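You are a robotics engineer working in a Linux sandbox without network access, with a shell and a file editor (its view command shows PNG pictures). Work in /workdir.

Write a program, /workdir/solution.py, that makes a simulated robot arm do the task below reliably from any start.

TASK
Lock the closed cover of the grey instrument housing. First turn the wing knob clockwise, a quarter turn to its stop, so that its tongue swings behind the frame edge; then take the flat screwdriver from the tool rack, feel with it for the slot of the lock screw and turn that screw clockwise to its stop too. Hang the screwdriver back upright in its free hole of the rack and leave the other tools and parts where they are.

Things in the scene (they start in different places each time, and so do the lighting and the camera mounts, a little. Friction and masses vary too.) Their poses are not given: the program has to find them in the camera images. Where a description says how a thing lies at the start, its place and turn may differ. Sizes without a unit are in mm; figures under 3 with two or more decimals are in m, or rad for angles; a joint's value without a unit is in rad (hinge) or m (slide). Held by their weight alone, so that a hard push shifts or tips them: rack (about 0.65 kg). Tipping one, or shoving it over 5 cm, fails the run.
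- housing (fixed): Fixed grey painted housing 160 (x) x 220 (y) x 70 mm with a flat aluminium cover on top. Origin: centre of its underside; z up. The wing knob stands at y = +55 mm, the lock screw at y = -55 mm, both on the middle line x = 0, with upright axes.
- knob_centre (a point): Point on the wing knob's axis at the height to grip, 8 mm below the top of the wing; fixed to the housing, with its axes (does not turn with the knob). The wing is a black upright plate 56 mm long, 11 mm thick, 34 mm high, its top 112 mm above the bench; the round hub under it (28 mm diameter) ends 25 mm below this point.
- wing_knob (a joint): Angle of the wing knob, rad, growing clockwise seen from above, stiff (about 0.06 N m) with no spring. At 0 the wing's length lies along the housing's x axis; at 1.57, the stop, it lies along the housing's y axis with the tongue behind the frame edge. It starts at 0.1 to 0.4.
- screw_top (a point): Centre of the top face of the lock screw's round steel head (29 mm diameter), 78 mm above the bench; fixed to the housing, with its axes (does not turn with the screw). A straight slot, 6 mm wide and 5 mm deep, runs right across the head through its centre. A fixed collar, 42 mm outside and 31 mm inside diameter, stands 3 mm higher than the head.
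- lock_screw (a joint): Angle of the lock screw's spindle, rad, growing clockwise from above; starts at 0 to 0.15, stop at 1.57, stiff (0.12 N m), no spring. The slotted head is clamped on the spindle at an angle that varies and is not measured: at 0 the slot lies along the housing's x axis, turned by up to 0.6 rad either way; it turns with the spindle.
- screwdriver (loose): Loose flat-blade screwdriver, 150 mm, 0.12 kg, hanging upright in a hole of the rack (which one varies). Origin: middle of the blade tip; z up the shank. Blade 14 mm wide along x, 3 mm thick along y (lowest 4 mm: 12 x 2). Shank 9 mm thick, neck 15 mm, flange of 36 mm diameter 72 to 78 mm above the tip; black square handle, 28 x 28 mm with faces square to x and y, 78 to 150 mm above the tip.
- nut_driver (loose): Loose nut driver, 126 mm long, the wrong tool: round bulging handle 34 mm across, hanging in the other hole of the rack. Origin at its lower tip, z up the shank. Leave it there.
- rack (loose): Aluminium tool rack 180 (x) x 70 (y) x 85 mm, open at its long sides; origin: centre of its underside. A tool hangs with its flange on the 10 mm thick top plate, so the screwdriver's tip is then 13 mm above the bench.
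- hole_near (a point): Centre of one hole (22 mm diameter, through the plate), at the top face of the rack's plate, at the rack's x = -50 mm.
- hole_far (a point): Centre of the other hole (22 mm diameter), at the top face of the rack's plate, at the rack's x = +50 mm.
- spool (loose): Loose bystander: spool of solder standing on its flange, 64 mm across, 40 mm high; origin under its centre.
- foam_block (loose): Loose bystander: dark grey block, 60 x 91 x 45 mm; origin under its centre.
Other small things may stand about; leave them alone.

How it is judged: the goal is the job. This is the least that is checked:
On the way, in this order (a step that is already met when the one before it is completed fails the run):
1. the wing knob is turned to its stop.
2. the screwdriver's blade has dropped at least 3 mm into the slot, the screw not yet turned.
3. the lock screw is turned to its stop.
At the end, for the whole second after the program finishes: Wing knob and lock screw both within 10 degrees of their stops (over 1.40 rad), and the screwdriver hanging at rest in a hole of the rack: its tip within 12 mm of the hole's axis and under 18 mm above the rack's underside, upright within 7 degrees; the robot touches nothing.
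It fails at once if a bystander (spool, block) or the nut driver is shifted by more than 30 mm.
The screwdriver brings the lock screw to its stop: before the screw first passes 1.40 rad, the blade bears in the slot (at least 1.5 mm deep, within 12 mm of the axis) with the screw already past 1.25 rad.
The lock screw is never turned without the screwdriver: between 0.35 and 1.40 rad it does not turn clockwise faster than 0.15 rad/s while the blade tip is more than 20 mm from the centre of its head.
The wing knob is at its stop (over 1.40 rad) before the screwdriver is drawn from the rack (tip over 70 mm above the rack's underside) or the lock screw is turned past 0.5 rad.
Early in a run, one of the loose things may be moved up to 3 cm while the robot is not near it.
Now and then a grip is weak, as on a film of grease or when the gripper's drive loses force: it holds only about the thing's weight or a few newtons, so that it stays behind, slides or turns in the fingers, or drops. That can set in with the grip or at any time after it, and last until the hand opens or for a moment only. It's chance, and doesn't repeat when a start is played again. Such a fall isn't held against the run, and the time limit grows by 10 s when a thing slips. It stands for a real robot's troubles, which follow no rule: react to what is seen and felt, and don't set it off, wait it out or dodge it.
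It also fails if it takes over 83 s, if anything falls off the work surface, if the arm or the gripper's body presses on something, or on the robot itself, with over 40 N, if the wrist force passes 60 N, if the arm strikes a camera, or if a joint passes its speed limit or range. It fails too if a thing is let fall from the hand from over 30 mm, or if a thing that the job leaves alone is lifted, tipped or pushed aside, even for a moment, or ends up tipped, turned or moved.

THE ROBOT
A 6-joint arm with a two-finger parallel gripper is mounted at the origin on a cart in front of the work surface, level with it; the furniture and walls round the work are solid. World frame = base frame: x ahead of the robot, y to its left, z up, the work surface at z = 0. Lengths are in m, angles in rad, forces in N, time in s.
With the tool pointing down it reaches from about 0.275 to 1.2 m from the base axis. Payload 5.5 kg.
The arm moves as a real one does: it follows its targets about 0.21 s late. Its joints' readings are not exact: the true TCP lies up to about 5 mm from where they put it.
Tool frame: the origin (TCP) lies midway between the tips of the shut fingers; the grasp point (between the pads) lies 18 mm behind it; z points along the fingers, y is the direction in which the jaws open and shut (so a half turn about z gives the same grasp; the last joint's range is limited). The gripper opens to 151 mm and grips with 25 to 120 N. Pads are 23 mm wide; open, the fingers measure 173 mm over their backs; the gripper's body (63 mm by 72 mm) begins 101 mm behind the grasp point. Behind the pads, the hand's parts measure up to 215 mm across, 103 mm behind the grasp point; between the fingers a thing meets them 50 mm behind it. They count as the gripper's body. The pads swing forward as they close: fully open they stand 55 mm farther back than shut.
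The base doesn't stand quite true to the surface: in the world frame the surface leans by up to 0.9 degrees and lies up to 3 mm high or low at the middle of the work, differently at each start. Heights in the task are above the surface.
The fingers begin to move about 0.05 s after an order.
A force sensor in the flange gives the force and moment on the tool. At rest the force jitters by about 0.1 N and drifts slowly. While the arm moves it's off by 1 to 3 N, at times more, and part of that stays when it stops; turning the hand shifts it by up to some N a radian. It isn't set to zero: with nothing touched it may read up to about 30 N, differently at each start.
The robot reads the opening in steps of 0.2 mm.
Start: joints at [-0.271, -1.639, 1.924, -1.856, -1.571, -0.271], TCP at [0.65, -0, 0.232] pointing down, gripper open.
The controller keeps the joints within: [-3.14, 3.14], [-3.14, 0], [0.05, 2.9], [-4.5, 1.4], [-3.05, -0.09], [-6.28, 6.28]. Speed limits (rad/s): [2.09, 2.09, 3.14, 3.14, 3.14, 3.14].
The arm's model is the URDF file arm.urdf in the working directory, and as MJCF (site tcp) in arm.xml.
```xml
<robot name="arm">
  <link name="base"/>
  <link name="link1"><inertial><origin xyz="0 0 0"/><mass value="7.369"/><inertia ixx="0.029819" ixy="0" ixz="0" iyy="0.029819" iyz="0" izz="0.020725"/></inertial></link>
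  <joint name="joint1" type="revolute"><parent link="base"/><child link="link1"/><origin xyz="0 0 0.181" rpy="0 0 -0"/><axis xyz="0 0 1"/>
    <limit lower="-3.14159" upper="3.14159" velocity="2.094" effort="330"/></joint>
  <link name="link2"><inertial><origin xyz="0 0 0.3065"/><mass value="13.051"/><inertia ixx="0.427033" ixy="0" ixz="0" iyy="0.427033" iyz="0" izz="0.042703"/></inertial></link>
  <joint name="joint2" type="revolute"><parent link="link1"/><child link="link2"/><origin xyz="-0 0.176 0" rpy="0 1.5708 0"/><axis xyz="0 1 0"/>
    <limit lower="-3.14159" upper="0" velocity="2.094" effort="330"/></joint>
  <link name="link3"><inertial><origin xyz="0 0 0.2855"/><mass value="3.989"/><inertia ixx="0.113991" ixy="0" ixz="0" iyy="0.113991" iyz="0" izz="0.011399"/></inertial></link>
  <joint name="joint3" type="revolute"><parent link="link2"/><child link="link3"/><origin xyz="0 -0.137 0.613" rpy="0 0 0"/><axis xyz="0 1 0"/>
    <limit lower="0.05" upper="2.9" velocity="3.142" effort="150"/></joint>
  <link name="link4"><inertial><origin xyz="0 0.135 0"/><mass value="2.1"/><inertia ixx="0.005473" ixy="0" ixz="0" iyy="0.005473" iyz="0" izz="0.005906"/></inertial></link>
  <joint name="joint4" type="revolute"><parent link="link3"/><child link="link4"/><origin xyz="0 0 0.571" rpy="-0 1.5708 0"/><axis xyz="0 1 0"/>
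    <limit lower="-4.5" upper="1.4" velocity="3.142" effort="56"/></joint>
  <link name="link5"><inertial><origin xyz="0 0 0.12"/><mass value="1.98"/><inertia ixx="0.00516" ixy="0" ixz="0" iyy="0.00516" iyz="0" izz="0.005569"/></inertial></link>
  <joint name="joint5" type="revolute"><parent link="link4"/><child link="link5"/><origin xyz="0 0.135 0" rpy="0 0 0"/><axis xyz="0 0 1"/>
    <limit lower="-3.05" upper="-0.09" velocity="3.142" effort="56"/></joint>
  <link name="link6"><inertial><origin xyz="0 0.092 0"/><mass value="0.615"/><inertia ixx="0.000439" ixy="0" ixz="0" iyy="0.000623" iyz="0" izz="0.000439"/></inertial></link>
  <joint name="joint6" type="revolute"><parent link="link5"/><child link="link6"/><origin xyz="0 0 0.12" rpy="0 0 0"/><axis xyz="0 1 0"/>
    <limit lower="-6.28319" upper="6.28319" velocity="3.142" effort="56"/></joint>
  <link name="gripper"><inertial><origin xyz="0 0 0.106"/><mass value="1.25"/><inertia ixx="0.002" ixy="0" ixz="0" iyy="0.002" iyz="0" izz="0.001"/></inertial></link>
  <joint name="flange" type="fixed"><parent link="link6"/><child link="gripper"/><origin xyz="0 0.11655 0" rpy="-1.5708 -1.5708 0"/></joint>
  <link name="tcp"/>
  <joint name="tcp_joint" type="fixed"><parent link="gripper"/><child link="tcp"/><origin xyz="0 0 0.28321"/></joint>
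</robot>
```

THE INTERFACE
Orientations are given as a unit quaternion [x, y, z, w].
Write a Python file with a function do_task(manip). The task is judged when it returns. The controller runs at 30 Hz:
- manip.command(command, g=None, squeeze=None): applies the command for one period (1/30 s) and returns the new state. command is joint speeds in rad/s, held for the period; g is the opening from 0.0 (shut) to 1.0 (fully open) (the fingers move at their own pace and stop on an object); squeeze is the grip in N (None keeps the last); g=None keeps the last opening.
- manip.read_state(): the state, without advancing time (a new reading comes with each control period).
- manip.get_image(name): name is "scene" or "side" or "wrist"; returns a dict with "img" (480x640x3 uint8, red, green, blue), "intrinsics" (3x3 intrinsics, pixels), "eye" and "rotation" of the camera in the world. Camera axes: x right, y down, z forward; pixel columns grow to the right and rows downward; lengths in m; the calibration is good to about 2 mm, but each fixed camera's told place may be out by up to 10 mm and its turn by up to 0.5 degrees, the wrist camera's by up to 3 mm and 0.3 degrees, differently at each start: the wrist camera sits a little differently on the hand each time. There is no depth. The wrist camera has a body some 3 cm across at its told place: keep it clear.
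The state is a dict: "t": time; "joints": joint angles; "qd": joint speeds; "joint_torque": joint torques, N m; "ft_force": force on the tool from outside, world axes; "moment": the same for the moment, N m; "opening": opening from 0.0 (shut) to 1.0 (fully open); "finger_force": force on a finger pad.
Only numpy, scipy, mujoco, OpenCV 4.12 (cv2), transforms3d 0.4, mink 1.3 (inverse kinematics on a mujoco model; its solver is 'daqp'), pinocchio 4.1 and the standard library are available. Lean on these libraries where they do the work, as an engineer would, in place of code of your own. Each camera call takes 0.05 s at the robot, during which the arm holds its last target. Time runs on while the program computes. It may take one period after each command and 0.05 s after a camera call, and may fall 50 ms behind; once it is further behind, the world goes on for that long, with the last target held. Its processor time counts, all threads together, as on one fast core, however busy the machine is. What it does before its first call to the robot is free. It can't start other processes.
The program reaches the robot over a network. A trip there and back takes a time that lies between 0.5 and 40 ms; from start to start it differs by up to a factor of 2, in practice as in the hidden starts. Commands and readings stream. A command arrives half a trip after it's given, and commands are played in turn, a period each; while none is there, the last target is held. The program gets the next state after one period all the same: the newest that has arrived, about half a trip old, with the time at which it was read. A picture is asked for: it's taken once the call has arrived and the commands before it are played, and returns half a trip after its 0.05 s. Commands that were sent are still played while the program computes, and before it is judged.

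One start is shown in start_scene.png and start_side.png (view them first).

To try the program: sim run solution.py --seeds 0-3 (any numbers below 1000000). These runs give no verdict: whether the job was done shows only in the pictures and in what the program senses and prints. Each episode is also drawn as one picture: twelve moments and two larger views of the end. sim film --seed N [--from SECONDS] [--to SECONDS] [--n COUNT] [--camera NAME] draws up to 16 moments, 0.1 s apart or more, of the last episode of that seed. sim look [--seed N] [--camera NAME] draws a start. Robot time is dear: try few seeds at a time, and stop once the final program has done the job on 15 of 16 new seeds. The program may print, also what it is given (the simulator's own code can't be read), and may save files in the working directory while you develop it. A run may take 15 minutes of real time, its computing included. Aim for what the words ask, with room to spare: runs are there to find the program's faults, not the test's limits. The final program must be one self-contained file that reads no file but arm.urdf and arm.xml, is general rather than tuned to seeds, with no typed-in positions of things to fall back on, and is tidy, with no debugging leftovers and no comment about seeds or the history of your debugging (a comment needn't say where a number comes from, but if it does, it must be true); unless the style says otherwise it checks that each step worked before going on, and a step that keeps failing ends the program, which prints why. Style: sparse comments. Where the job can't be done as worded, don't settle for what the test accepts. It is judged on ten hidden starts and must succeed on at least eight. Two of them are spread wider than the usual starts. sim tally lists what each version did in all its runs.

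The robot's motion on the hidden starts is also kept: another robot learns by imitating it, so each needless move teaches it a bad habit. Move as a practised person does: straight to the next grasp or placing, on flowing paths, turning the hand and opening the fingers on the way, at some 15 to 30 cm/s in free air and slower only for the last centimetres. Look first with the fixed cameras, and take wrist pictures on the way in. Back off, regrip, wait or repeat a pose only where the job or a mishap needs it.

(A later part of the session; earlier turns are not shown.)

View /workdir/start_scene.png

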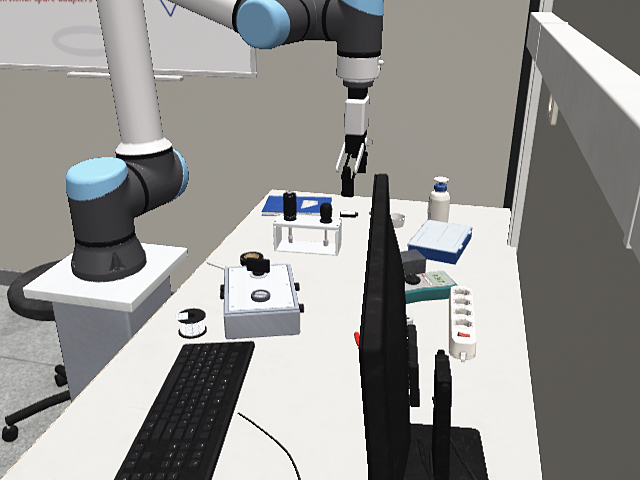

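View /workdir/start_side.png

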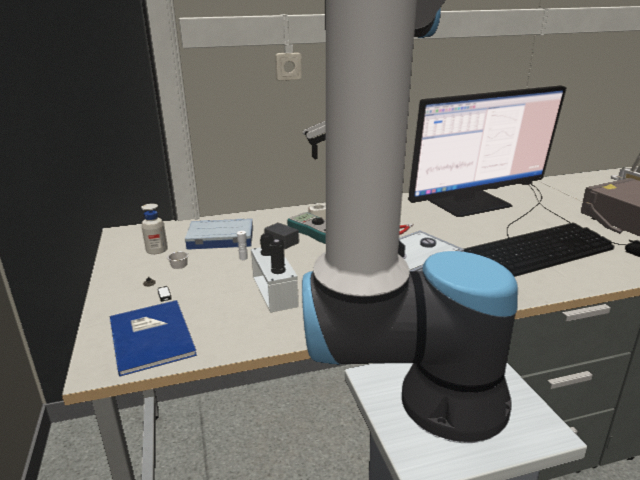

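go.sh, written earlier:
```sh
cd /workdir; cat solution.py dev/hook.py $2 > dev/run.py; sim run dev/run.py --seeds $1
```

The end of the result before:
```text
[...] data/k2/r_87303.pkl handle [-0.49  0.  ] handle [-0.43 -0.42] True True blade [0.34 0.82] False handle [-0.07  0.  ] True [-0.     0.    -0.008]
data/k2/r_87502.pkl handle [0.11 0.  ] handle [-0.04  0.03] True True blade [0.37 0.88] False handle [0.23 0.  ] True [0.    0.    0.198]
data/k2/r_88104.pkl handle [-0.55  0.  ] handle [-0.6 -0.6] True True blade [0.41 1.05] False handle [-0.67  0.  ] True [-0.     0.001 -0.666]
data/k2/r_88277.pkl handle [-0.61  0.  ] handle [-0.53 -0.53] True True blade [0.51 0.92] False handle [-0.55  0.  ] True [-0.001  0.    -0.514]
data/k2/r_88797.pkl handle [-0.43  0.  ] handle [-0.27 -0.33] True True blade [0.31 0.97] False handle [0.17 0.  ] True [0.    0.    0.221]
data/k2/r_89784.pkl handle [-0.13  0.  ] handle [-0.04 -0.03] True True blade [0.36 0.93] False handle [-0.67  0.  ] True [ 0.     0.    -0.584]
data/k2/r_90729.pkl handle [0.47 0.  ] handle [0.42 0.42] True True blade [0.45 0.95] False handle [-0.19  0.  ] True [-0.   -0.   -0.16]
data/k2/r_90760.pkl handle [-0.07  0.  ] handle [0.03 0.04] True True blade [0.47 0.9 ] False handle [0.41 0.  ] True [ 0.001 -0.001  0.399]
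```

```bash
cd /workdir; sed -i 's/max(found)\[0\] > 0.92/max(found)[0] > 0.9/' solution.py; sh dev/go.sh 5,6,8,10,11,12,13,18,20,29 | grep -v -e drawn -e coarse -e "    rack " -e blade | awk '!/    held/ || $3>2.5'
```

```text
seed 5: ran (20.0 s, 0.05 s of it while the program computed)
  peaks (forces smoothed over 0.04 s; joint_speed as a share of its limit): {'wrist_N': 14.8, 'joint_speed': 0.44}
  printed:
    knob True -1.583 3.9417
    handle -0.3654 0.0
    handle -0.3916 -0.3262
    depth True 0.0061 11.375
    screw True -0.016 13.4083
    turned 1.4652
    seat True 0.0002 17.575
    handle 0.2946 0.0
    done: knob and screw are at their stops and the screwdriver hangs in the rack
    tag 88797
seed 6: ran (20.88 s)
  peaks (forces smoothed over 0.04 s; joint_speed as a share of its limit): {'wrist_N': 12.66, 'joint_speed': 0.54}
  printed:
    knob True -1.5851 3.8583
    handle 0.4146 0.0
    handle 0.4102 0.4156
    depth True 0.0058 11.8917
    screw True 0.0166 13.825
    turned 1.4288
    seat True -0.001 18.4583
    handle -0.2454 0.0
    done: knob and screw are at their stops and the screwdriver hangs in the rack
    tag 90729
seed 8: ran (20.61 s)
  peaks (forces smoothed over 0.04 s; joint_speed as a share of its limit): {'wrist_N': 13.55, 'joint_speed': 0.58}
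  printed:
    knob True -1.5902 4.1583
    handle -0.4254 0.0
    handle -0.374 -0.3086
    depth True 0.0062 11.75
    screw True -0.0264 13.8167
    turned 1.4569
    seat True 0.0001 18.15
    handle -0.1254 0.0
    done: knob and screw are at their stops and the screwdriver hangs in the rack
    tag 87179
seed 10: ran (21.84 s)
  peaks (forces smoothed over 0.04 s; joint_speed as a share of its limit): {'wrist_N': 27.83, 'joint_speed': 0.44}
  printed:
    knob True -1.5888 3.625
    handle -0.2454 0.0
    handle -0.1997 -0.1943
    depth True 0.0056 12.4167
    screw True -0.0875 14.6833
    held 15.4333 3.6247 [ 0.1119  0.0416 -1.0347 32.0844]
    turned 1.5231
    seat True 0.0003 19.4167
    handle 0.3546 0.0
    done: knob and screw are at their stops and the screwdriver hangs in the rack
    tag 87486
seed 11: ran (21.18 s)
  peaks (forces smoothed over 0.04 s; joint_speed as a share of its limit): {'wrist_N': 18.08, 'joint_speed': 0.44}
  printed:
    knob True -1.5751 3.6583
    handle -0.1254 0.0
    handle 0.0084 -0.0462
    depth True 0.0062 12.0917
    screw True 0.0055 14.0583
    turned 1.4358
    seat True -0.0003 18.7667
    handle -0.4854 0.0
    done: knob and screw are at their stops and the screwdriver hangs in the rack
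    tag 86315
seed 12: ran (21.49 s, 0.07 s of it while the program computed)
  peaks (forces smoothed over 0.04 s; joint_speed as a share of its limit): {'wrist_N': 18.42, 'joint_speed': 0.48}
  printed:
    knob True -1.5779 3.8583
    handle 0.1146 0.0
    handle 0.0001 0.0655
    depth True 0.0056 11.45
    screw False 1.2474 12.25
    the grip gives: renewing it
    held 13.1333 2.5094 [ 1.4241  0.0031 -1.4374  4.0278]
    screw True -0.0667 15.0
    turned 1.5262
    seat True 0.0014 19.075
    handle -0.0054 0.0
    done: knob and screw are at their stops and the screwdriver hangs in the rack
    tag 88852
seed 13: ran (21.38 s)
  peaks (forces smoothed over 0.04 s; joint_speed as a share of its limit): {'wrist_N': 15.07, 'joint_speed': 0.52}
  printed:
    knob True -1.5797 3.9583
    handle 0.4146 0.0
    handle 0.3724 0.3778
    depth True 0.0058 12.1583
    screw True 0.0282 14.0583
    turned 1.4342
    seat True -0.0035 18.9583
    handle -0.1854 0.0
    done: knob and screw are at their stops and the screwdriver hangs in the rack
    tag 89063
seed 18: ran (21.94 s)
  peaks (forces smoothed over 0.04 s; joint_speed as a share of its limit): {'wrist_N': 12.93, 'joint_speed': 0.44}
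  printed:
    knob True -1.5806 3.6917
    handle 0.4146 0.0
    handle 0.2313 0.2967
    depth True 0.0051 12.4833
    screw True -0.016 14.5167
    turned 1.4505
    seat True -0.0 19.5167
    handle 0.7746 0.0
    done: knob and screw are at their stops and the screwdriver hangs in the rack
    tag 87877
seed 20: ran (19.71 s)
  peaks (forces smoothed over 0.04 s; joint_speed as a share of its limit): {'wrist_N': 14.66, 'joint_speed': 0.53}
  printed:
    knob True -1.583 3.8583
    handle -0.3054 0.0
    handle -0.2793 -0.2739
    held 7.8833 2.6051 [ 0.1904 -0.0183 -1.006   3.3008]
    depth True 0.0042 11.05
    screw True -0.0773 13.2833
    turned 1.4711
    seat True 0.001 17.2833
    handle -0.0054 0.0
    done: knob and screw are at their stops and the screwdriver hangs in the rack
    tag 86279
seed 29: ran (20.85 s)
  peaks (forces smoothed over 0.04 s; joint_speed as a share of its limit): {'wrist_N': 11.79, 'joint_speed': 0.44}
  printed:
    knob True -1.587 3.8917
    handle 0.3546 0.0
    handle 0.1216 0.187
    depth True 0.0061 11.6917
    screw True -0.0976 13.9917
    turned 1.5434
    seat True -0.0001 18.425
    handle 0.6546 0.0
    done: knob and screw are at their stops and the screwdriver hangs in the rack
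    tag 90468
10 run
```

```bash
cd /workdir; cat > dev/ev.py <<'E'
import pickle,numpy as np,sys
for t in sys.argv[1:]:
    L=np.array(pickle.load(open(f'/workdir/data/r_{t}.pkl','rb'))['log'])
    m=(abs(L[:,17]-.027)<.003)&(L[:,18]<50)&(L[:,0]>6)|(abs(L[:,17]-.011)<.003)&(L[:,18]<30)
    idx=np.flatnonzero(m);out=[]
    for g in np.split(idx,np.flatnonzero(np.diff(idx)>1)+1):
        if len(g)>3: out.append('%.2f-%.2f f%.0f'%(L[g[0],0],L[g[-1],0],np.median(L[g,18])))
    print(t,out)
E
python dev/ev.py 88797 90729 87179 87486 86315 88852 89063 87877 86279 90468; python dev/show.py 87486 log 14.5 15.4 2; python dev/show.py 89063 log 18.2 19.1 3
cat > dev/prof.py <<'E'
from replay import *
im=np.full((1200,1900,3),255,np.uint8)
for n,t in enumerate(sys.argv[1:]):
    j,_,r=from_run(f'/workdir/data/r_{t}.pkl');L=np.array(r['log']);T=L[:,0]
    F=[j.arm.fk(q) for q in L[:,-6:]];P=np.array([f[0] for f in F]);yaw=np.unwrap([np.arctan2(f[1][1,0],f[1][0,0]) for f in F])
    v=np.linalg.norm(P[2:]-P[:-2],axis=1)/(T[2:]-T[:-2]);oy=n*600+500;sx=1850/T[-1]
    for k in range(5): cv2.line(im,(0,oy-k*100),(1900,oy-k*100),(210,210,210))
    for k in range(int(T[-1])): cv2.putText(im,str(k),(int(k*sx),oy+20),0,.5,(0,0,0))
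    for X,Y,c in((T[1:-1],v*1000,(0,0,0)),(T,P[:,2]*1000,(255,0,0)),(T,yaw*60+400,(0,0,255)),(T,L[:,17]*1000,(0,160,0))): cv2.polylines(im,[np.int32(np.c_[X*sx,oy-Y])],False,c,2)
    for s in r['shots']: cv2.circle(im,(int(s[0]*sx),oy+35),4,(255,0,255),-1)
cv2.imwrite('/workdir/pics/h.png',im)
E
python dev/prof.py 87486 90729
```

View /workdir/pics/h.png

```text
88797 []
90729 ['7.78-18.52 f40']
87179 []
87486 ['7.98-19.48 f23']
86315 []
88852 ['12.22-12.68 f11']
89063 ['14.46-19.02 f21']
87877 []
86279 []
90468 []
14.52 cmd 559.4 -130.6 74.2 -2.798 | at 559.6 -130.8 74.4 -2.736 | F 6.6 6.5 6.0 M -0.30 -0.20 0.007 | w 27.4 f 23
14.58 cmd 559.4 -130.6 74.2 -2.818 | at 559.6 -130.8 74.4 -2.757 | F 7.0 6.7 5.8 M -0.31 -0.18 0.005 | w 27.4 f 23
14.65 cmd 559.4 -130.6 74.2 -2.838 | at 559.6 -130.8 74.4 -2.777 | F 6.5 7.6 5.5 M -0.38 -0.19 0.086 | w 27.4 f 23
14.72 cmd 559.4 -130.6 74.2 -2.783 | at 559.6 -130.8 74.4 -2.797 | F 6.5 7.2 5.4 M -0.35 -0.18 0.122 | w 27.4 f 23
14.78 cmd 559.4 -130.6 74.2 -2.698 | at 559.6 -130.8 74.4 -2.806 | F 6.1 7.5 5.1 M -0.35 -0.19 0.101 | w 27.4 f 23
14.85 cmd 559.4 -130.6 74.2 -2.570 | at 559.6 -130.8 74.4 -2.783 | F 6.9 7.0 4.9 M -0.40 -0.11 -0.018 | w 27.4 f 23
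14.92 cmd 559.4 -130.6 74.3 -2.521 | at 559.6 -130.8 74.4 -2.727 | F 5.9 7.6 4.4 M -0.34 -0.15 -0.072 | w 27.4 f 23
14.98 cmd 559.4 -130.6 77.6 -2.564 | at 559.6 -130.8 74.4 -2.660 | F 7.0 7.2 4.0 M -0.33 -0.18 -0.132 | w 27.4 f 23
15.05 cmd 559.5 -130.6 85.8 -2.587 | at 559.3 -130.6 74.9 -2.615 | F 6.9 7.6 1.5 M -0.48 -0.21 -0.125 | w 27.4 f 22
15.12 cmd 559.6 -130.7 98.3 -2.587 | at 559.1 -130.5 77.2 -2.597 | F 7.9 7.3 0.8 M -0.18 -0.05 -0.175 | w 27.4 f 23
15.18 cmd 559.7 -130.7 113.2 -2.587 | at 559.0 -130.4 82.5 -2.591 | F 5.7 8.4 1.5 M -0.00 0.09 -0.160 | w 27.4 f 23
15.25 cmd 559.8 -130.7 127.8 -2.587 | at 559.1 -130.4 91.0 -2.589 | F 4.7 9.1 1.1 M -0.02 0.08 -0.153 | w 27.4 f 23
15.32 cmd 559.9 -130.7 139.3 -2.587 | at 559.4 -130.6 102.1 -2.588 | F 4.8 8.0 1.1 M -0.04 0.07 -0.157 | w 27.4 f 23
18.23 cmd 376.9 347.5 20.9 -1.997 | at 376.7 347.4 22.3 -1.997 | F 3.7 12.3 1.5 M 0.12 -0.07 0.042 | w 27.4 f 21
18.32 cmd 376.9 347.5 20.0 -1.997 | at 376.7 347.5 21.6 -1.997 | F 3.9 12.6 1.6 M 0.11 -0.06 0.049 | w 27.4 f 21
18.43 cmd 376.9 347.5 19.1 -1.997 | at 376.8 347.5 20.8 -1.997 | F 4.3 12.8 1.3 M 0.11 -0.06 0.046 | w 27.4 f 21
18.52 cmd 376.9 347.5 18.2 -1.997 | at 376.7 347.5 19.9 -1.997 | F 4.1 12.1 2.2 M 0.05 0.00 0.037 | w 27.4 f 21
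18.62 cmd 376.9 347.5 17.3 -1.997 | at 376.9 347.5 19.2 -1.997 | F 3.7 12.4 4.6 M 0.17 0.26 0.040 | w 27.4 f 21
18.73 cmd 376.9 347.5 16.4 -1.997 | at 377.0 347.6 18.4 -1.997 | F 4.0 12.3 4.7 M 0.24 0.26 0.026 | w 27.4 f 21
18.82 cmd 376.9 347.5 15.5 -1.997 | at 377.0 347.6 17.5 -1.997 | F 3.3 12.6 5.0 M 0.25 0.27 0.042 | w 27.4 f 21
18.93 cmd 376.9 347.5 17.2 -1.997 | at 376.9 347.6 16.6 -1.997 | F 4.1 13.2 4.1 M 0.26 0.16 0.027 | w 27.4 f 21
19.02 cmd 377.1 347.1 108.6 -1.997 | at 377.1 347.1 108.0 -1.997 | F 4.5 11.8 2.8 M 0.09 -0.03 0.030 | w 29.1 f 0
```

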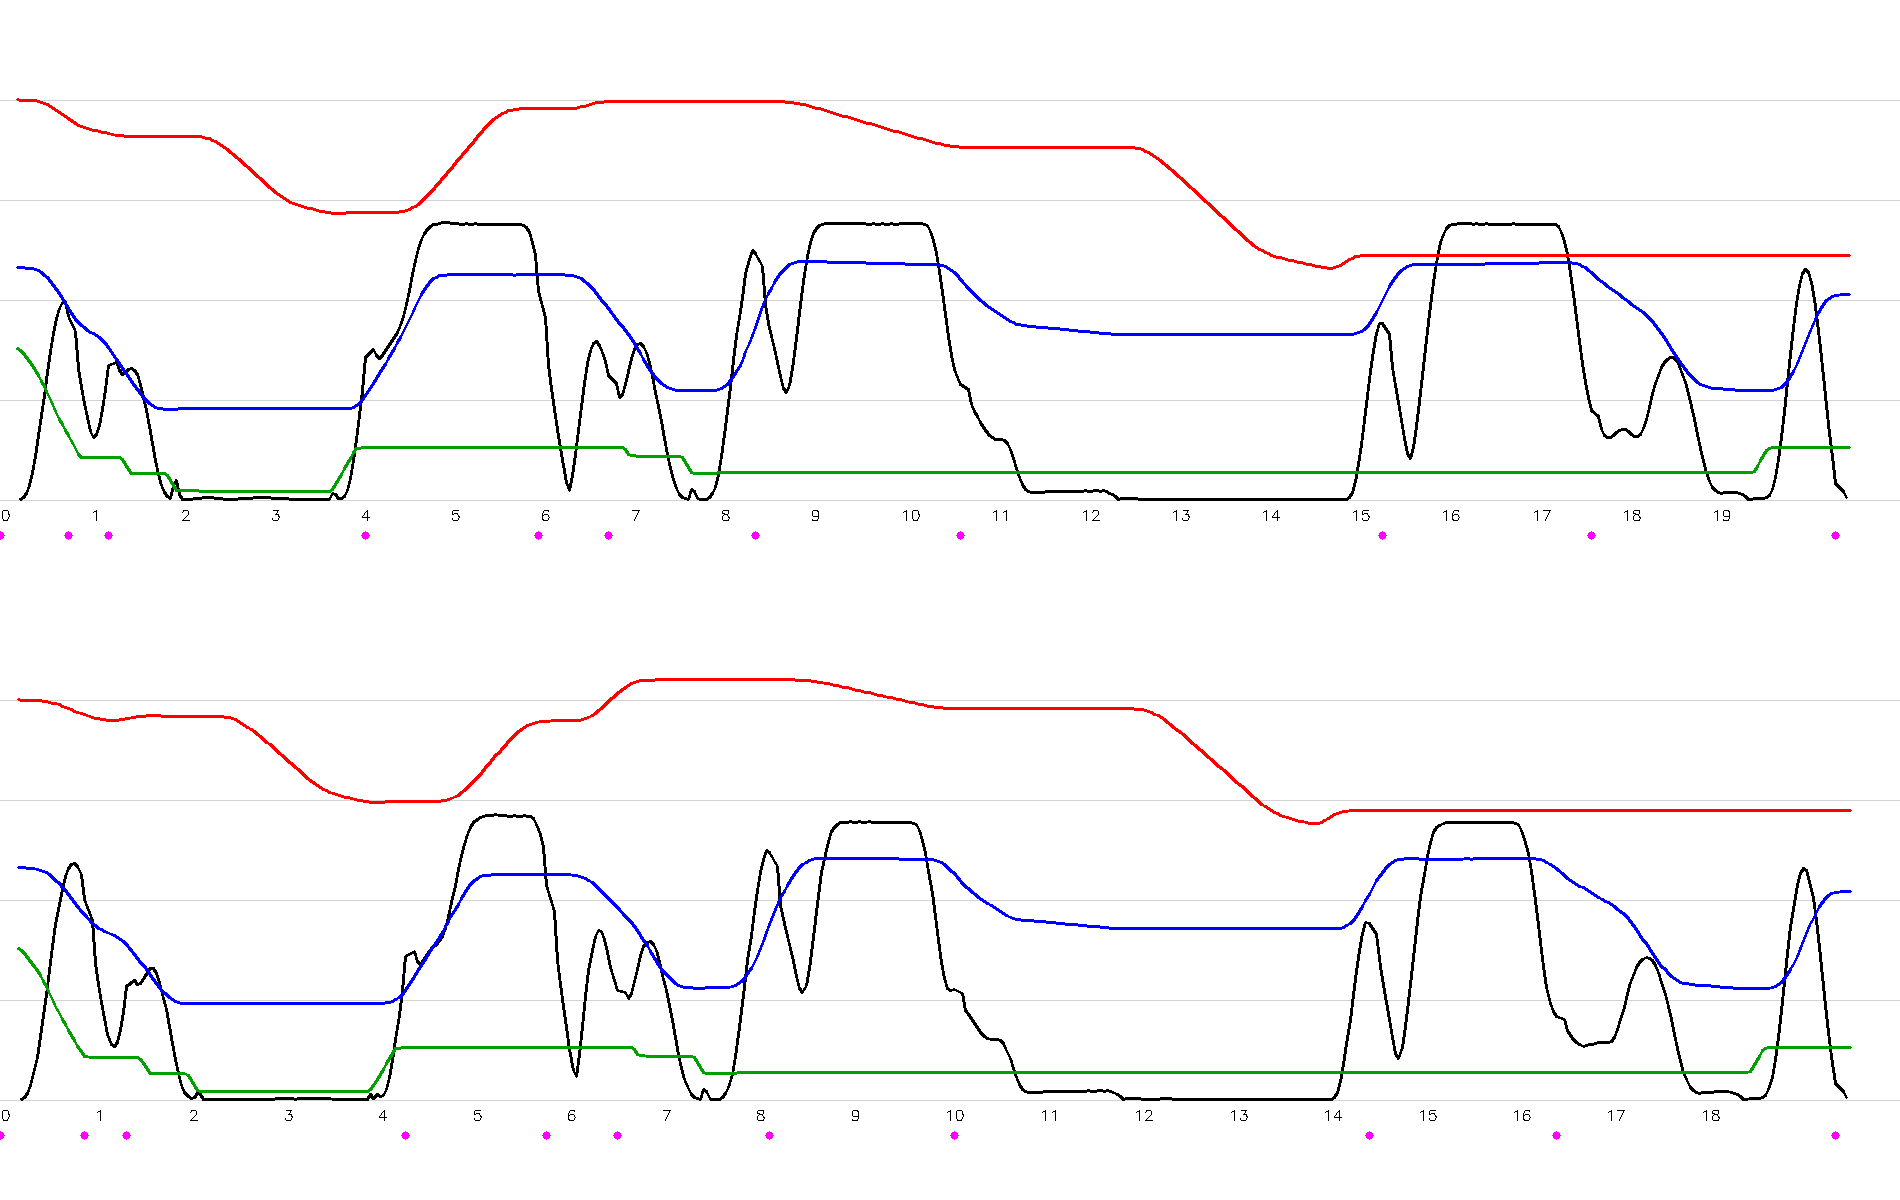

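```bash
cd /workdir; PYTHONPATH=dev python - <<'E'
from ed import Ed
e=Ed()
e.rep('self.state["finger_force"] < 20','self.state["finger_force"] < 0.7 * HANDLE_SQUEEZE')
e.rep("PAD_CENTRE = ","HANDLE_SQUEEZE = 70\nPAD_CENTRE = ")
e.rep("arm.close(70)","arm.close(HANDLE_SQUEEZE)")
e.rep('''        if self.carrying and self.width() < 0.015:''','''        if self.carrying and self.weak():
            self.squeeze = 120
        if self.carrying and self.width() < 0.015:''')
e.rep('''        arm.finish(0.3)
        if self.measure_hanging(self.look(), 0.15):''','''        arm.finish(0.4)
        view = self.look()
        arm.aim(hover + np.r_[0.025 * along - [0, 0, 0.025], 0, 0, 0], 0.7)
        if self.measure_hanging(view, 0.15):''')
e.rep("[x, y, 0.225] - 0.03 * along","[x, y, 0.23] - 0.035 * along")
e.rep("self.depth()), 0.75)\n            view = self.lift(0.45)","self.depth()), 0.95)\n            view = self.lift(0.5)")
e.between("    def recover","\n\ndef do_task",'''    def recover(self):
        arm = self.arm
        note('DROPPED', self.arm.state['t'])
        arm.halt()
        arm.guide()
        arm.open(0.06)
        spot = arm.actual()
        arm.aim(np.r_[spot[:2] - 0.045 * rot_z(spot[3])[:2, 0], 0.3, spot[3], self.est.lean])
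        arm.finish(-0.5)
        self.look()
        raise Failure("dropped")
''')
e.save()
E
cat > dev/drop.py <<'E'
_carry=Job.carry
_st=dict(n=0,at=None)
def _c(self,over,h):
    _st['n']+=1
    rng=np.random.default_rng(int(self.scene.eye[0]*1e6))
    which,frac=rng.integers(1,3) if BOTH else 1,rng.uniform(.15,.95)
    if _st['n']==which: _st['at']=self.arm.state['t']+frac*(0.4+distance(over(0),self.arm.pose)/.26); print('will drop',which,frac)
    return _carry(self,over,h)
Job.carry=_c
def _cmd(s,v,g,q):
    if _st['at'] and _st['at']<s.t<_st['at']+.25: g=.030/.151
    st=s.m.command(v,g,q); s.t=st['t']; return st
_M.command=_cmd
BOTH=False
E
sh dev/go.sh 40-45 dev/drop.py | grep -E "seed.*(ran|stop)|DROP|will|tag|stopped" | tee /tmp/o; python - <<'E'
import pickle,cv2,numpy as np
T=[l.split()[1] for l in open('/tmp/o') if 'tag' in l]
L=[pickle.load(open(f'data/r_{t}.pkl','rb'))['shots'][-1][2]['img'] for t in T]
cv2.imwrite('pics/g.png',np.vstack([np.hstack(L[i:i+3]) for i in (0,3)])[...,::-1])
E
mkdir -p data/k3; for t in $(grep tag /tmp/o | awk '{print $2}'); do cp data/r_$t.pkl data/k3; done
```

View /workdir/pics/g.png

```text
seed 40: ran (16.57 s)
    will drop 1 0.29505600399399967
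    DROPPED 13.8833
    stopped: dropped
    tag 91045
seed 41: stopped at 9.85 s: the force at the wrist passed 60 N (9.85 s)
    will drop 1 0.8425813379793173
    tag 86727
seed 42: ran (12.32 s)
    will drop 1 0.30090557274240615
    DROPPED 9.7
    stopped: dropped
    tag 89093
seed 43: ran (12.45 s)
    will drop 1 0.6885116432505993
    DROPPED 9.8333
    stopped: dropped
    tag 89270
seed 44: ran (11.06 s, 0.07 s of it while the program computed)
    will drop 1 0.310961880439337
    DROPPED 8.4333
    stopped: dropped
    tag 88498
seed 45: ran (16.94 s)
    will drop 1 0.7057871761683683
    DROPPED 14.2167
    stopped: dropped
    tag 86385
```

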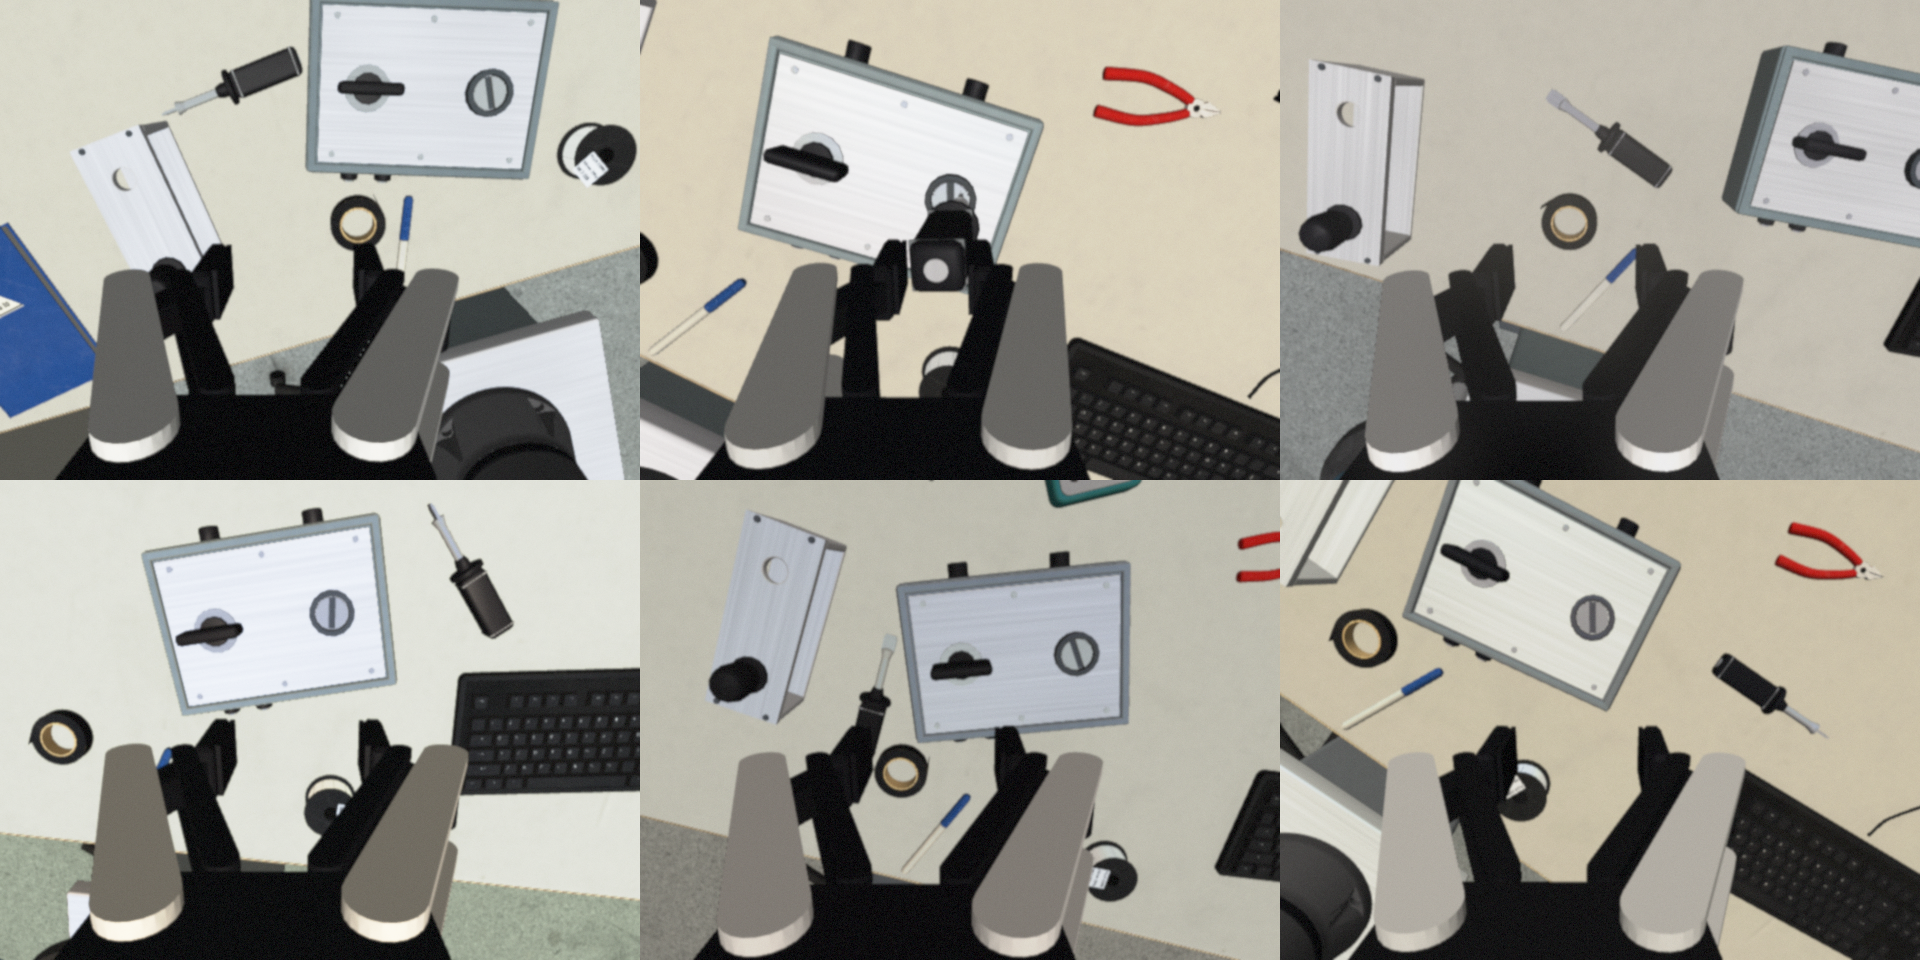

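```bash
cd /workdir; python dev/ev.py 91045 86385 89093 89270 88498; PYTHONPATH=dev python - <<'E'
from ed import Ed
e=Ed()
e.rep('''class Dropped(''','''class Slipped(Exception):
    pass


class Dropped(''')
e.rep("BLADE_PLAY = 0.36\n","BLADE_PLAY = 0.36\nSLANTED_GRIP = 1.25\n")
e.between("        if self.carrying and self.weak():\n            self.squeeze","    def keep_going",'''        if self.carrying and self.width() < 0.015:
            self.carrying = False
            raise Dropped
        if self.carrying and self.weak != (self.state["finger_force"] < 0.7 * HANDLE_SQUEEZE):
            self.weak = not self.weak
            raise Slipped

''')
e.between("    def weak(self)","    def load","")
e.rep("        self.carrying = False\n        self.loads","        self.carrying = self.weak = False\n        self.loads")
e.rep(" or self.carrying and self.weak():",":")
e.rep("if the grip gives way or","if the fingers are prised apart or")
e.rep("DRIVER_IN_HAND = [",'''DRIVER_LYING = [
    ((-1, 0.35), ring(0, 0, 0.02, 0.009, 6)),
    ((0.4, 9), ring(0, 0, 0.016, 0.024, 12)),
    ((-1, 0.35), lattice([-0.025, -0.012, 0.012, 0.025, 0.037], [-0.009, 0.009], [0.02])),
    ((0.4, 9), lattice(np.linspace(-0.02, 0.035, 4), [-0.023, 0.023], [0.016])),
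    ((-1, 0.35), np.r_[lattice([-0.034], [-0.015, 0.015], [0.018]), lattice([-0.042, -0.046], [0], [0.018])]),
    ((0.4, 9), lattice([-0.047, -0.06, 0.05], [-0.012, 0.012], [0.018])),
]
DRIVER_IN_HAND = [''')
e.rep("def in_hand(",'''# Lying on its flange and the end of its handle, with the place to grip over the origin and the handle along x.
LYING_AXES = turn([0, np.pi / 2 + 0.055, 0])
LYING_TIP = [0, 0, 0.016] - LYING_AXES[:, 2] * (HANDLE_GRIP + PAD_CENTRE)


def lying_parts(s):
    parts = [(DARK, 0, FLANGE), (DARK, 0, box(0.0265, 0.0265, 0.078, 0.149)), (UNSEEN, 0, NECK)]
    return parts, standing(s.lying, s.lean, points_of(parts) @ LYING_AXES.T + LYING_TIP)


def in_hand(''')
e.rep("0.003, 0.02],\n","0.003, 0.02],\n        lying=[0.01, 0.01, 0.001, 0.2],\n")
e.between("    def touch_down","    def twist",'''    def touch_down(self, floor, rest=None):
        """Follow the plan, then creep on down until contact or the height floor. Gives whether it touched, and the load before."""
        free = self.load(6) if rest is None else rest
        while self.pose[2] > floor or len(self.plan):
            creeping = self.actual()[2] - self.pose[2] < 0.0025 and not len(self.plan)
            if creeping and rest is None:
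                rest = free = np.median(self.loads[-5:], 0)
            if self.load(1)[2] - free[2] > (3.5 if creeping else 8):
                self.halt()
                self.pose[2] = self.actual()[2]
                self.run(3 * DT)
                if self.load(1)[2] - free[2] > 2.5:
                    return True, free
            if len(self.plan) < 5:
                self.pose[2] -= 0.009 * DT
            self.tick()
        return False, free

''')
e.rep("        self.screw_locked = False\n","        self.grip_in_doubt = self.screw_moved = self.screw_stopped = self.screw_locked = False\n")
e.rep('''        z = est.housing[2] + np.cross([*est.lean, 0], [x, y, 0] - est.housing[:3])[2]
        est.reset("rack", [x, y, z, yaw])''','''        est.reset("rack", [x, y, self.bench_height(x, y), yaw])''')
e.rep('''        est = self.est
        est.reset("shake", 0)
''','''        est = self.est
        if est.held[3] > 1:
            return 0
        est.reset("shake", 0)
''')
e.rep("    def guide_tip",'''    def measure_lying(self, view):
        est = self.est
        found = []
        for level in (0, COVER_TOP):
            z = self.bench_height(*view.eye[:2]) + level
            pattern = [(tones, points + [0, 0, z]) for tones, points in DRIVER_LYING]
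            for (x, y, yaw), score in islice(view.candidates(pattern, view.eye, 0.36, 0.004, self.arm.keep_going), 3):
                on_cover = np.all(abs(([x, y, 0] - est.housing[:3]) @ rot_z(est.housing[3]) - SCREW / 2)[:2] < [0.08, 0.11])
                if score > 0.8 and on_cover == (level > 0):
                    found.append((score, x, y, self.bench_height(x, y) + level, yaw))
        note('lying', np.array(sorted(found)[::-1]))
        for _, *pose in sorted(found, reverse=True):
            est.reset("lying", pose)
            if self.fit(view, lying_parts):
                return True
        return False

    def guide_tip''')
e.rep("SCREW_TOP = ","COVER_TOP = 0.070\nSCREW_TOP = ")
e.rep("    def at(self",'''    def bench_height(self, x, y):
        est = self.est
        return est.housing[2] + np.cross([*est.lean, 0], [x, y, 0] - est.housing[:3])[2]

    def at(self''')
e.between("    def past_driver","    def turn_screw","")
e.rep("    def look(self",'''    def past_driver(self, view):
        for part in (np.r_[FLANGE, CROWN] * [1.15, 1.15, 1], drum(0.0085, 0, 0.072)):
            view.hide(view.tcp + in_hand(self.est.held, part) @ view.hand.T)
        return view

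    def look(self''')
e.rep("    # Steps",'''    def height(self, over):
        return self.arm.actual()[2] - over(0)[2]

    def depth(self):
        return SCREW_TOP - self.height(self.over_slot)

    # Steps''')
e.between("    def grip_driver","\n\ndef do_task",'''    def hold(self, grip):
        self.est.reset("held", grip)
        self.guide_tip()
        self.arm.carrying, self.arm.weak, self.grip_in_doubt = True, False, False

    def grip_driver(self, tip):
        arm = self.arm
        if not 0.022 < arm.close(HANDLE_SQUEEZE) < 0.031:
            raise Dropped
        p, R = arm.fk(arm.state["joints"])
        x, _, z = R.T @ (tip - p)
        self.hold([x, 0, -z - HANDLE_GRIP, 0])

    def take_driver(self):
        arm = self.arm
        grip = HANGING_TIP + HANDLE_GRIP
        self.rack_near = self.est.rack[[0, 1, 3]]
        self.blade_turn = 0
        above = self.over_handle(0.19)
        seconds = arm.aim(np.r_[above[:3], arm.goal()[3:]])
        arm.aim(above)
        arm.run(seconds - 0.4)
        arm.aim(self.over_handle(grip), 1.0)
        arm.run(0.35)
        self.measure_handle(self.look())
        arm.aim(self.over_handle(grip))
        arm.open(0.044)
        arm.arrive()
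        self.grip_driver(self.over_handle(HANGING_TIP)[:3])

    def renew_grip(self):
        """The screwdriver rests in the rack or the slot, fenced by the fingers. Gives the load with nothing touched."""
        arm = self.arm
        print("renewing the grip")
        tip = arm.actual()
        arm.open(0.036)
        arm.run(0.2)
        if abs(self.est.held[2]) > 0.005:
            arm.aim(raised(tip, -self.est.held[2]))
            arm.arrive()
        rest = arm.load()
        self.grip_driver(tip[:3])
        self.measure_held(self.look())
        return rest

    def lift(self, over, seconds):
        """Start straight up to the carrying height and see, after some seconds, that the screwdriver comes along."""
        arm = self.arm
        arm.aim(raised(arm.goal(), over(CARRY_HEIGHT)[2] - arm.goal()[2]), 1.0)
        arm.run(seconds)
        view = self.look()
        if self.measure_held(view) > 0.005:
            raise Slipped
        return view

    def draw_driver(self):
        if self.grip_in_doubt:
            self.seat_driver()
            self.renew_grip()
        view = self.lift(self.over_hole, 0.6)
        self.blade_turn = -np.pi / 2 if self.blade_is_crosswise(view) else 0
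        self.guide_tip()

    def carry(self, over, height):
        """Carry the tip across to a place and start down towards height."""
        arm = self.arm
        if distance(arm.goal(), over(0)) > 0.02:
            if arm.goal()[2] < over(CARRY_HEIGHT - 0.015)[2]:
                arm.aim(np.r_[arm.goal()[:2], over(CARRY_HEIGHT)[2], arm.goal()[3:]])
                arm.finish(0.3)
            arm.aim(over(CARRY_HEIGHT))
            arm.finish(0.45)
        if self.height(over) > height:
            arm.aim(over(height), 0.75)
            arm.finish(0.35)

    def line_up(self, over, height, seconds):
        """Bring the tip over a place, then start it down to height."""
        arm = self.arm
        arm.aim(over(arm.goal()[2] - over(0)[2]))
        arm.finish(0.4)
        if arm.goal()[2] > over(height)[2]:
            arm.aim(over(height), seconds)

    def measure_slot(self, view):
        self.past_driver(view)
        if self.screw_moved:
            self.guess_slot(view, self.slot_at_start - 0.8)
        return self.fit(view, housing_parts)

    def feel_for_slot(self):
        """Lower the blade until it touches. Gives whether it is in the slot, and the load without contact."""
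        arm = self.arm
        floor = self.over_slot(SCREW_TOP - 0.010)[2]
        felt, rest = False, arm.load()
        if self.depth() < 0.0025:
            view = self.look()
            self.measure_held(view)
            self.measure_slot(view)
            self.line_up(self.over_slot, SCREW_TOP + 0.003, 0.55)
            felt, rest = arm.touch_down(floor)
            note('depth', felt, self.depth(), arm.state['t'])
            if not felt or self.grip_in_doubt:
                self.measure_held(self.look())
        if (not felt or self.grip_in_doubt) and self.depth() > 0.001:
            rest = self.renew_grip()
            arm.touch_down(floor, rest)
        return self.depth() > 0.0025 or self.grope(floor, rest), rest

    def grope(self, floor, rest):
        """The blade stands on the head: slide and turn it under light pressure until it sinks in or catches."""
        arm = self.arm
        start, depth = arm.pose.copy(), self.depth()
        for across, angle, seconds in ((0.004, 0, 1), (-0.004, 0, 2), (0, -0.5, 1.2), (0, 1.8, 4)):
            arm.aim(np.r_[start[:2] + across * rot_z(start[3])[:2, 1], arm.pose[2], start[3] + angle, start[4:]], seconds)
            while len(arm.plan):
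                load = arm.load() - rest
                caught = abs(arm.load()[5] - arm.load(15)[5]) > 0.07 or np.hypot(*load[3:5]) > 3.5
                if caught or self.depth() > depth + 0.001:
                    arm.halt()
                    arm.pose = arm.actual()
                    arm.touch_down(floor, rest)
                    self.blade_turn += np.round((self.over_slot(0)[3] - arm.pose[3]) / (np.pi / 2)) * np.pi / 2
                    self.guide_tip()
                    return self.depth() > 0
                arm.pose[2] += np.clip((load[2] - 7) * 0.0003, -0.003, 0.003) * DT
                arm.tick()
        return False

    def lock_screw(self):
        arm, est = self.arm, self.est
        end = wrap(est.housing[3], np.pi) + self.slot_at_start - 1.55 - BLADE_PLAY
        for _ in range(3):
            self.carry(self.over_slot, SCREW_TOP + 0.02)
            inside, rest = self.feel_for_slot()
            if inside and not self.screw_stopped:
                self.screw_moved = True
                self.screw_stopped = arm.twist(end, 0.375, 4, rest)
                note('screw', self.screw_stopped, arm.actual()[3] - end, arm.state['t'])
                arm.aim(arm.pose + [0, 0, 0, 0.2, 0, 0], 0.35)
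                arm.run(0.15)
            self.measure_slot(self.lift(self.over_slot, 0.55))
            note('turned', self.slot_at_start - est.slot[0])
            self.screw_locked = self.screw_stopped = self.screw_stopped and self.slot_at_start - est.slot[0] > 1.36
            if self.screw_locked:
                return
            print("the screw is short of its stop: setting the blade in again")
            arm.halt()
            arm.run(0.2)
        raise Failure("the lock screw does not reach its stop")

    def seat_driver(self):
        arm, est = self.arm, self.est
        for _ in range(3):
            if self.height(self.over_hole) < HANGING_TIP + 0.002:
                return
            view = self.look()
            self.measure_held(view)
            est.reset("rack", est.rack, [0.1, 0.1, 0.3, 0.1])
            self.fit(self.past_driver(view), rack_parts)
            self.line_up(self.over_hole, HANGING_TIP + 0.003, 0.4 + self.height(self.over_hole) / 0.15)
            felt, _ = arm.touch_down(self.over_hole(HANGING_TIP - 0.005)[2])
            note('seat', felt, self.height(self.over_hole) - HANGING_TIP, arm.state['t'])
            if self.height(self.over_hole) > HANGING_TIP + 0.008:
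                self.measure_held(self.look())
            if self.height(self.over_hole) < HANGING_TIP + 0.008:
                return
            print("the screwdriver catches above its seat: lifting it again")
            arm.aim(self.over_hole(PLATE_TOP + 0.02))
            arm.finish()
        raise Failure("the screwdriver does not go into its hole")

    def let_go(self):
        """Open and withdraw to above the rack. Gives whether the screwdriver hangs there."""
        arm = self.arm
        arm.open(0.052)
        arm.guide()
        arm.run(0.15)
        if np.hypot(*arm.pose[4:]) > 0.8:
            arm.aim(raised(arm.pose, 0.05) + [0, 0, 0.07, 0, 0, 0], 0.9)
            arm.finish(0.3)
            arm.aim(self.over_handle(0.21))
        else:
            arm.aim(self.over_hole(max(0.2, self.height(self.over_hole))), 0.8)
        arm.finish()
        return any(self.measure_hanging(self.look(), 0.04) for _ in range(2))

    def find_fallen(self):
        arm = self.arm
        x, y = arm.pose[:2]
        for offset in (-0.05, -0.17, 0.1):
            arm.aim(np.r_[max(x + offset, 0.3), y, 0.3, 0, self.est.lean])
            arm.finish(-0.3)
            if self.measure_lying(self.look()):
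                return
        raise Failure("the screwdriver has fallen and is not to be found")

    def pick_up_fallen(self):
        """Grip the lying screwdriver at a slant, which lets the hand stand it upright over its hole."""
        arm, est = self.arm, self.est
        grip = np.array([-0.003, 0, 0, SLANTED_GRIP])

        def hand_at(tip, axes, yaw_near):
            hand = axes @ turn([0, -SLANTED_GRIP, 0])
            return pose_of(tip - hand @ in_hand(grip, np.zeros(3)), hand, yaw_near)

        def over_fallen(height):
            axes = turn([*est.lean, 0]) @ rot_z(est.lying[3]) @ LYING_AXES
            return hand_at(standing(est.lying, est.lean, LYING_TIP + [0, 0, height]), axes, 0.9)

        arm.open(0.046)
        arm.aim(over_fallen(0.17))
        arm.finish(0.1)
        if not self.measure_lying(self.look()):
            raise Failure("the fallen screwdriver is not where it seemed to be")
        arm.aim(over_fallen(0.17))
        arm.aim(over_fallen(0.012), 2.0)
        arm.touch_down(over_fallen(0.008)[2])
        arm.arrive()
        if self.height(over_fallen) > 0.016 or not 0.022 < arm.close(HANDLE_SQUEEZE) < 0.031:
            raise Failure("the fingers do not get round the fallen screwdriver")
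        p, R = arm.fk(arm.state["joints"])
        x, _, z = R.T @ (standing(est.lying, est.lean, LYING_TIP) - p)
        length = (PAD_CENTRE - z) / np.cos(SLANTED_GRIP)
        grip[[0, 2]] = x + length * np.sin(SLANTED_GRIP), length - HANDLE_GRIP - PAD_CENTRE

        # The hand comes to lie across the rack, on the housing's side.
        side = np.sign(est.rack[1] - est.housing[1])
        upright = np.r_[self.over_hole(CARRY_HEIGHT)[:3], wrap(est.rack[3], np.pi) + side * (np.pi / 2 + 0.3), est.lean]
        arm.carrying, arm.weak = True, False
        arm.aim(np.r_[arm.pose[:2], 0.27, arm.pose[3:]])
        arm.finish(0.4)
        arm.aim(hand_at(upright[:3], rotation_of(upright), upright[3]), 3.5)
        arm.finish()
        self.blade_turn = 0
        self.hold(grip)

    def hang_driver(self):
        self.carry(self.over_hole, PLATE_TOP + 0.025)
        self.seat_driver()
        if not self.let_go():
            raise Dropped

    def after_slip(self):
        print("the grip on the screwdriver has changed")
        self.grip_in_doubt = True
        self.arm.run(0.2)
        self.measure_held(self.look())

    def after_drop(self):
        arm = self.arm
        print("the screwdriver is not in the hand")
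        arm.guide()
        arm.open(0.052)
        if distance(arm.pose, self.est.rack) < 0.04 and self.let_go():
            return
        self.find_fallen()
        self.pick_up_fallen()
        self.hang_driver()

    def use_driver(self):
        """Goes on from wherever the screwdriver is."""
        arm = self.arm
        if not self.screw_locked:
            if not arm.carrying:
                self.take_driver()
            if distance(arm.pose, self.est.rack) < 0.02:
                self.draw_driver()
            self.lock_screw()
        if arm.carrying:
            self.hang_driver()

    def run(self):
        self.find_housing()
        self.approach_knob()
        self.lock_knob()
        self.slot_at_start = self.est.slot[0]
        self.approach_rack()
        steps = [self.use_driver]
        for _ in range(10):
            try:
                for step in steps:
                    step()
                return
            except Slipped:
                steps = [self.after_slip, self.use_driver]
            except Dropped:
                steps = [self.after_drop, self.use_driver]
            note('mishap', self.arm.state['t'], self.arm.state['finger_force'])
            self.arm.halt()
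        raise Failure("the screwdriver keeps slipping in the fingers")
''')
e.save()
E
```

```text
91045 []
86385 ['7.28-9.60 f11']
89093 []
89270 []
88498 []
```

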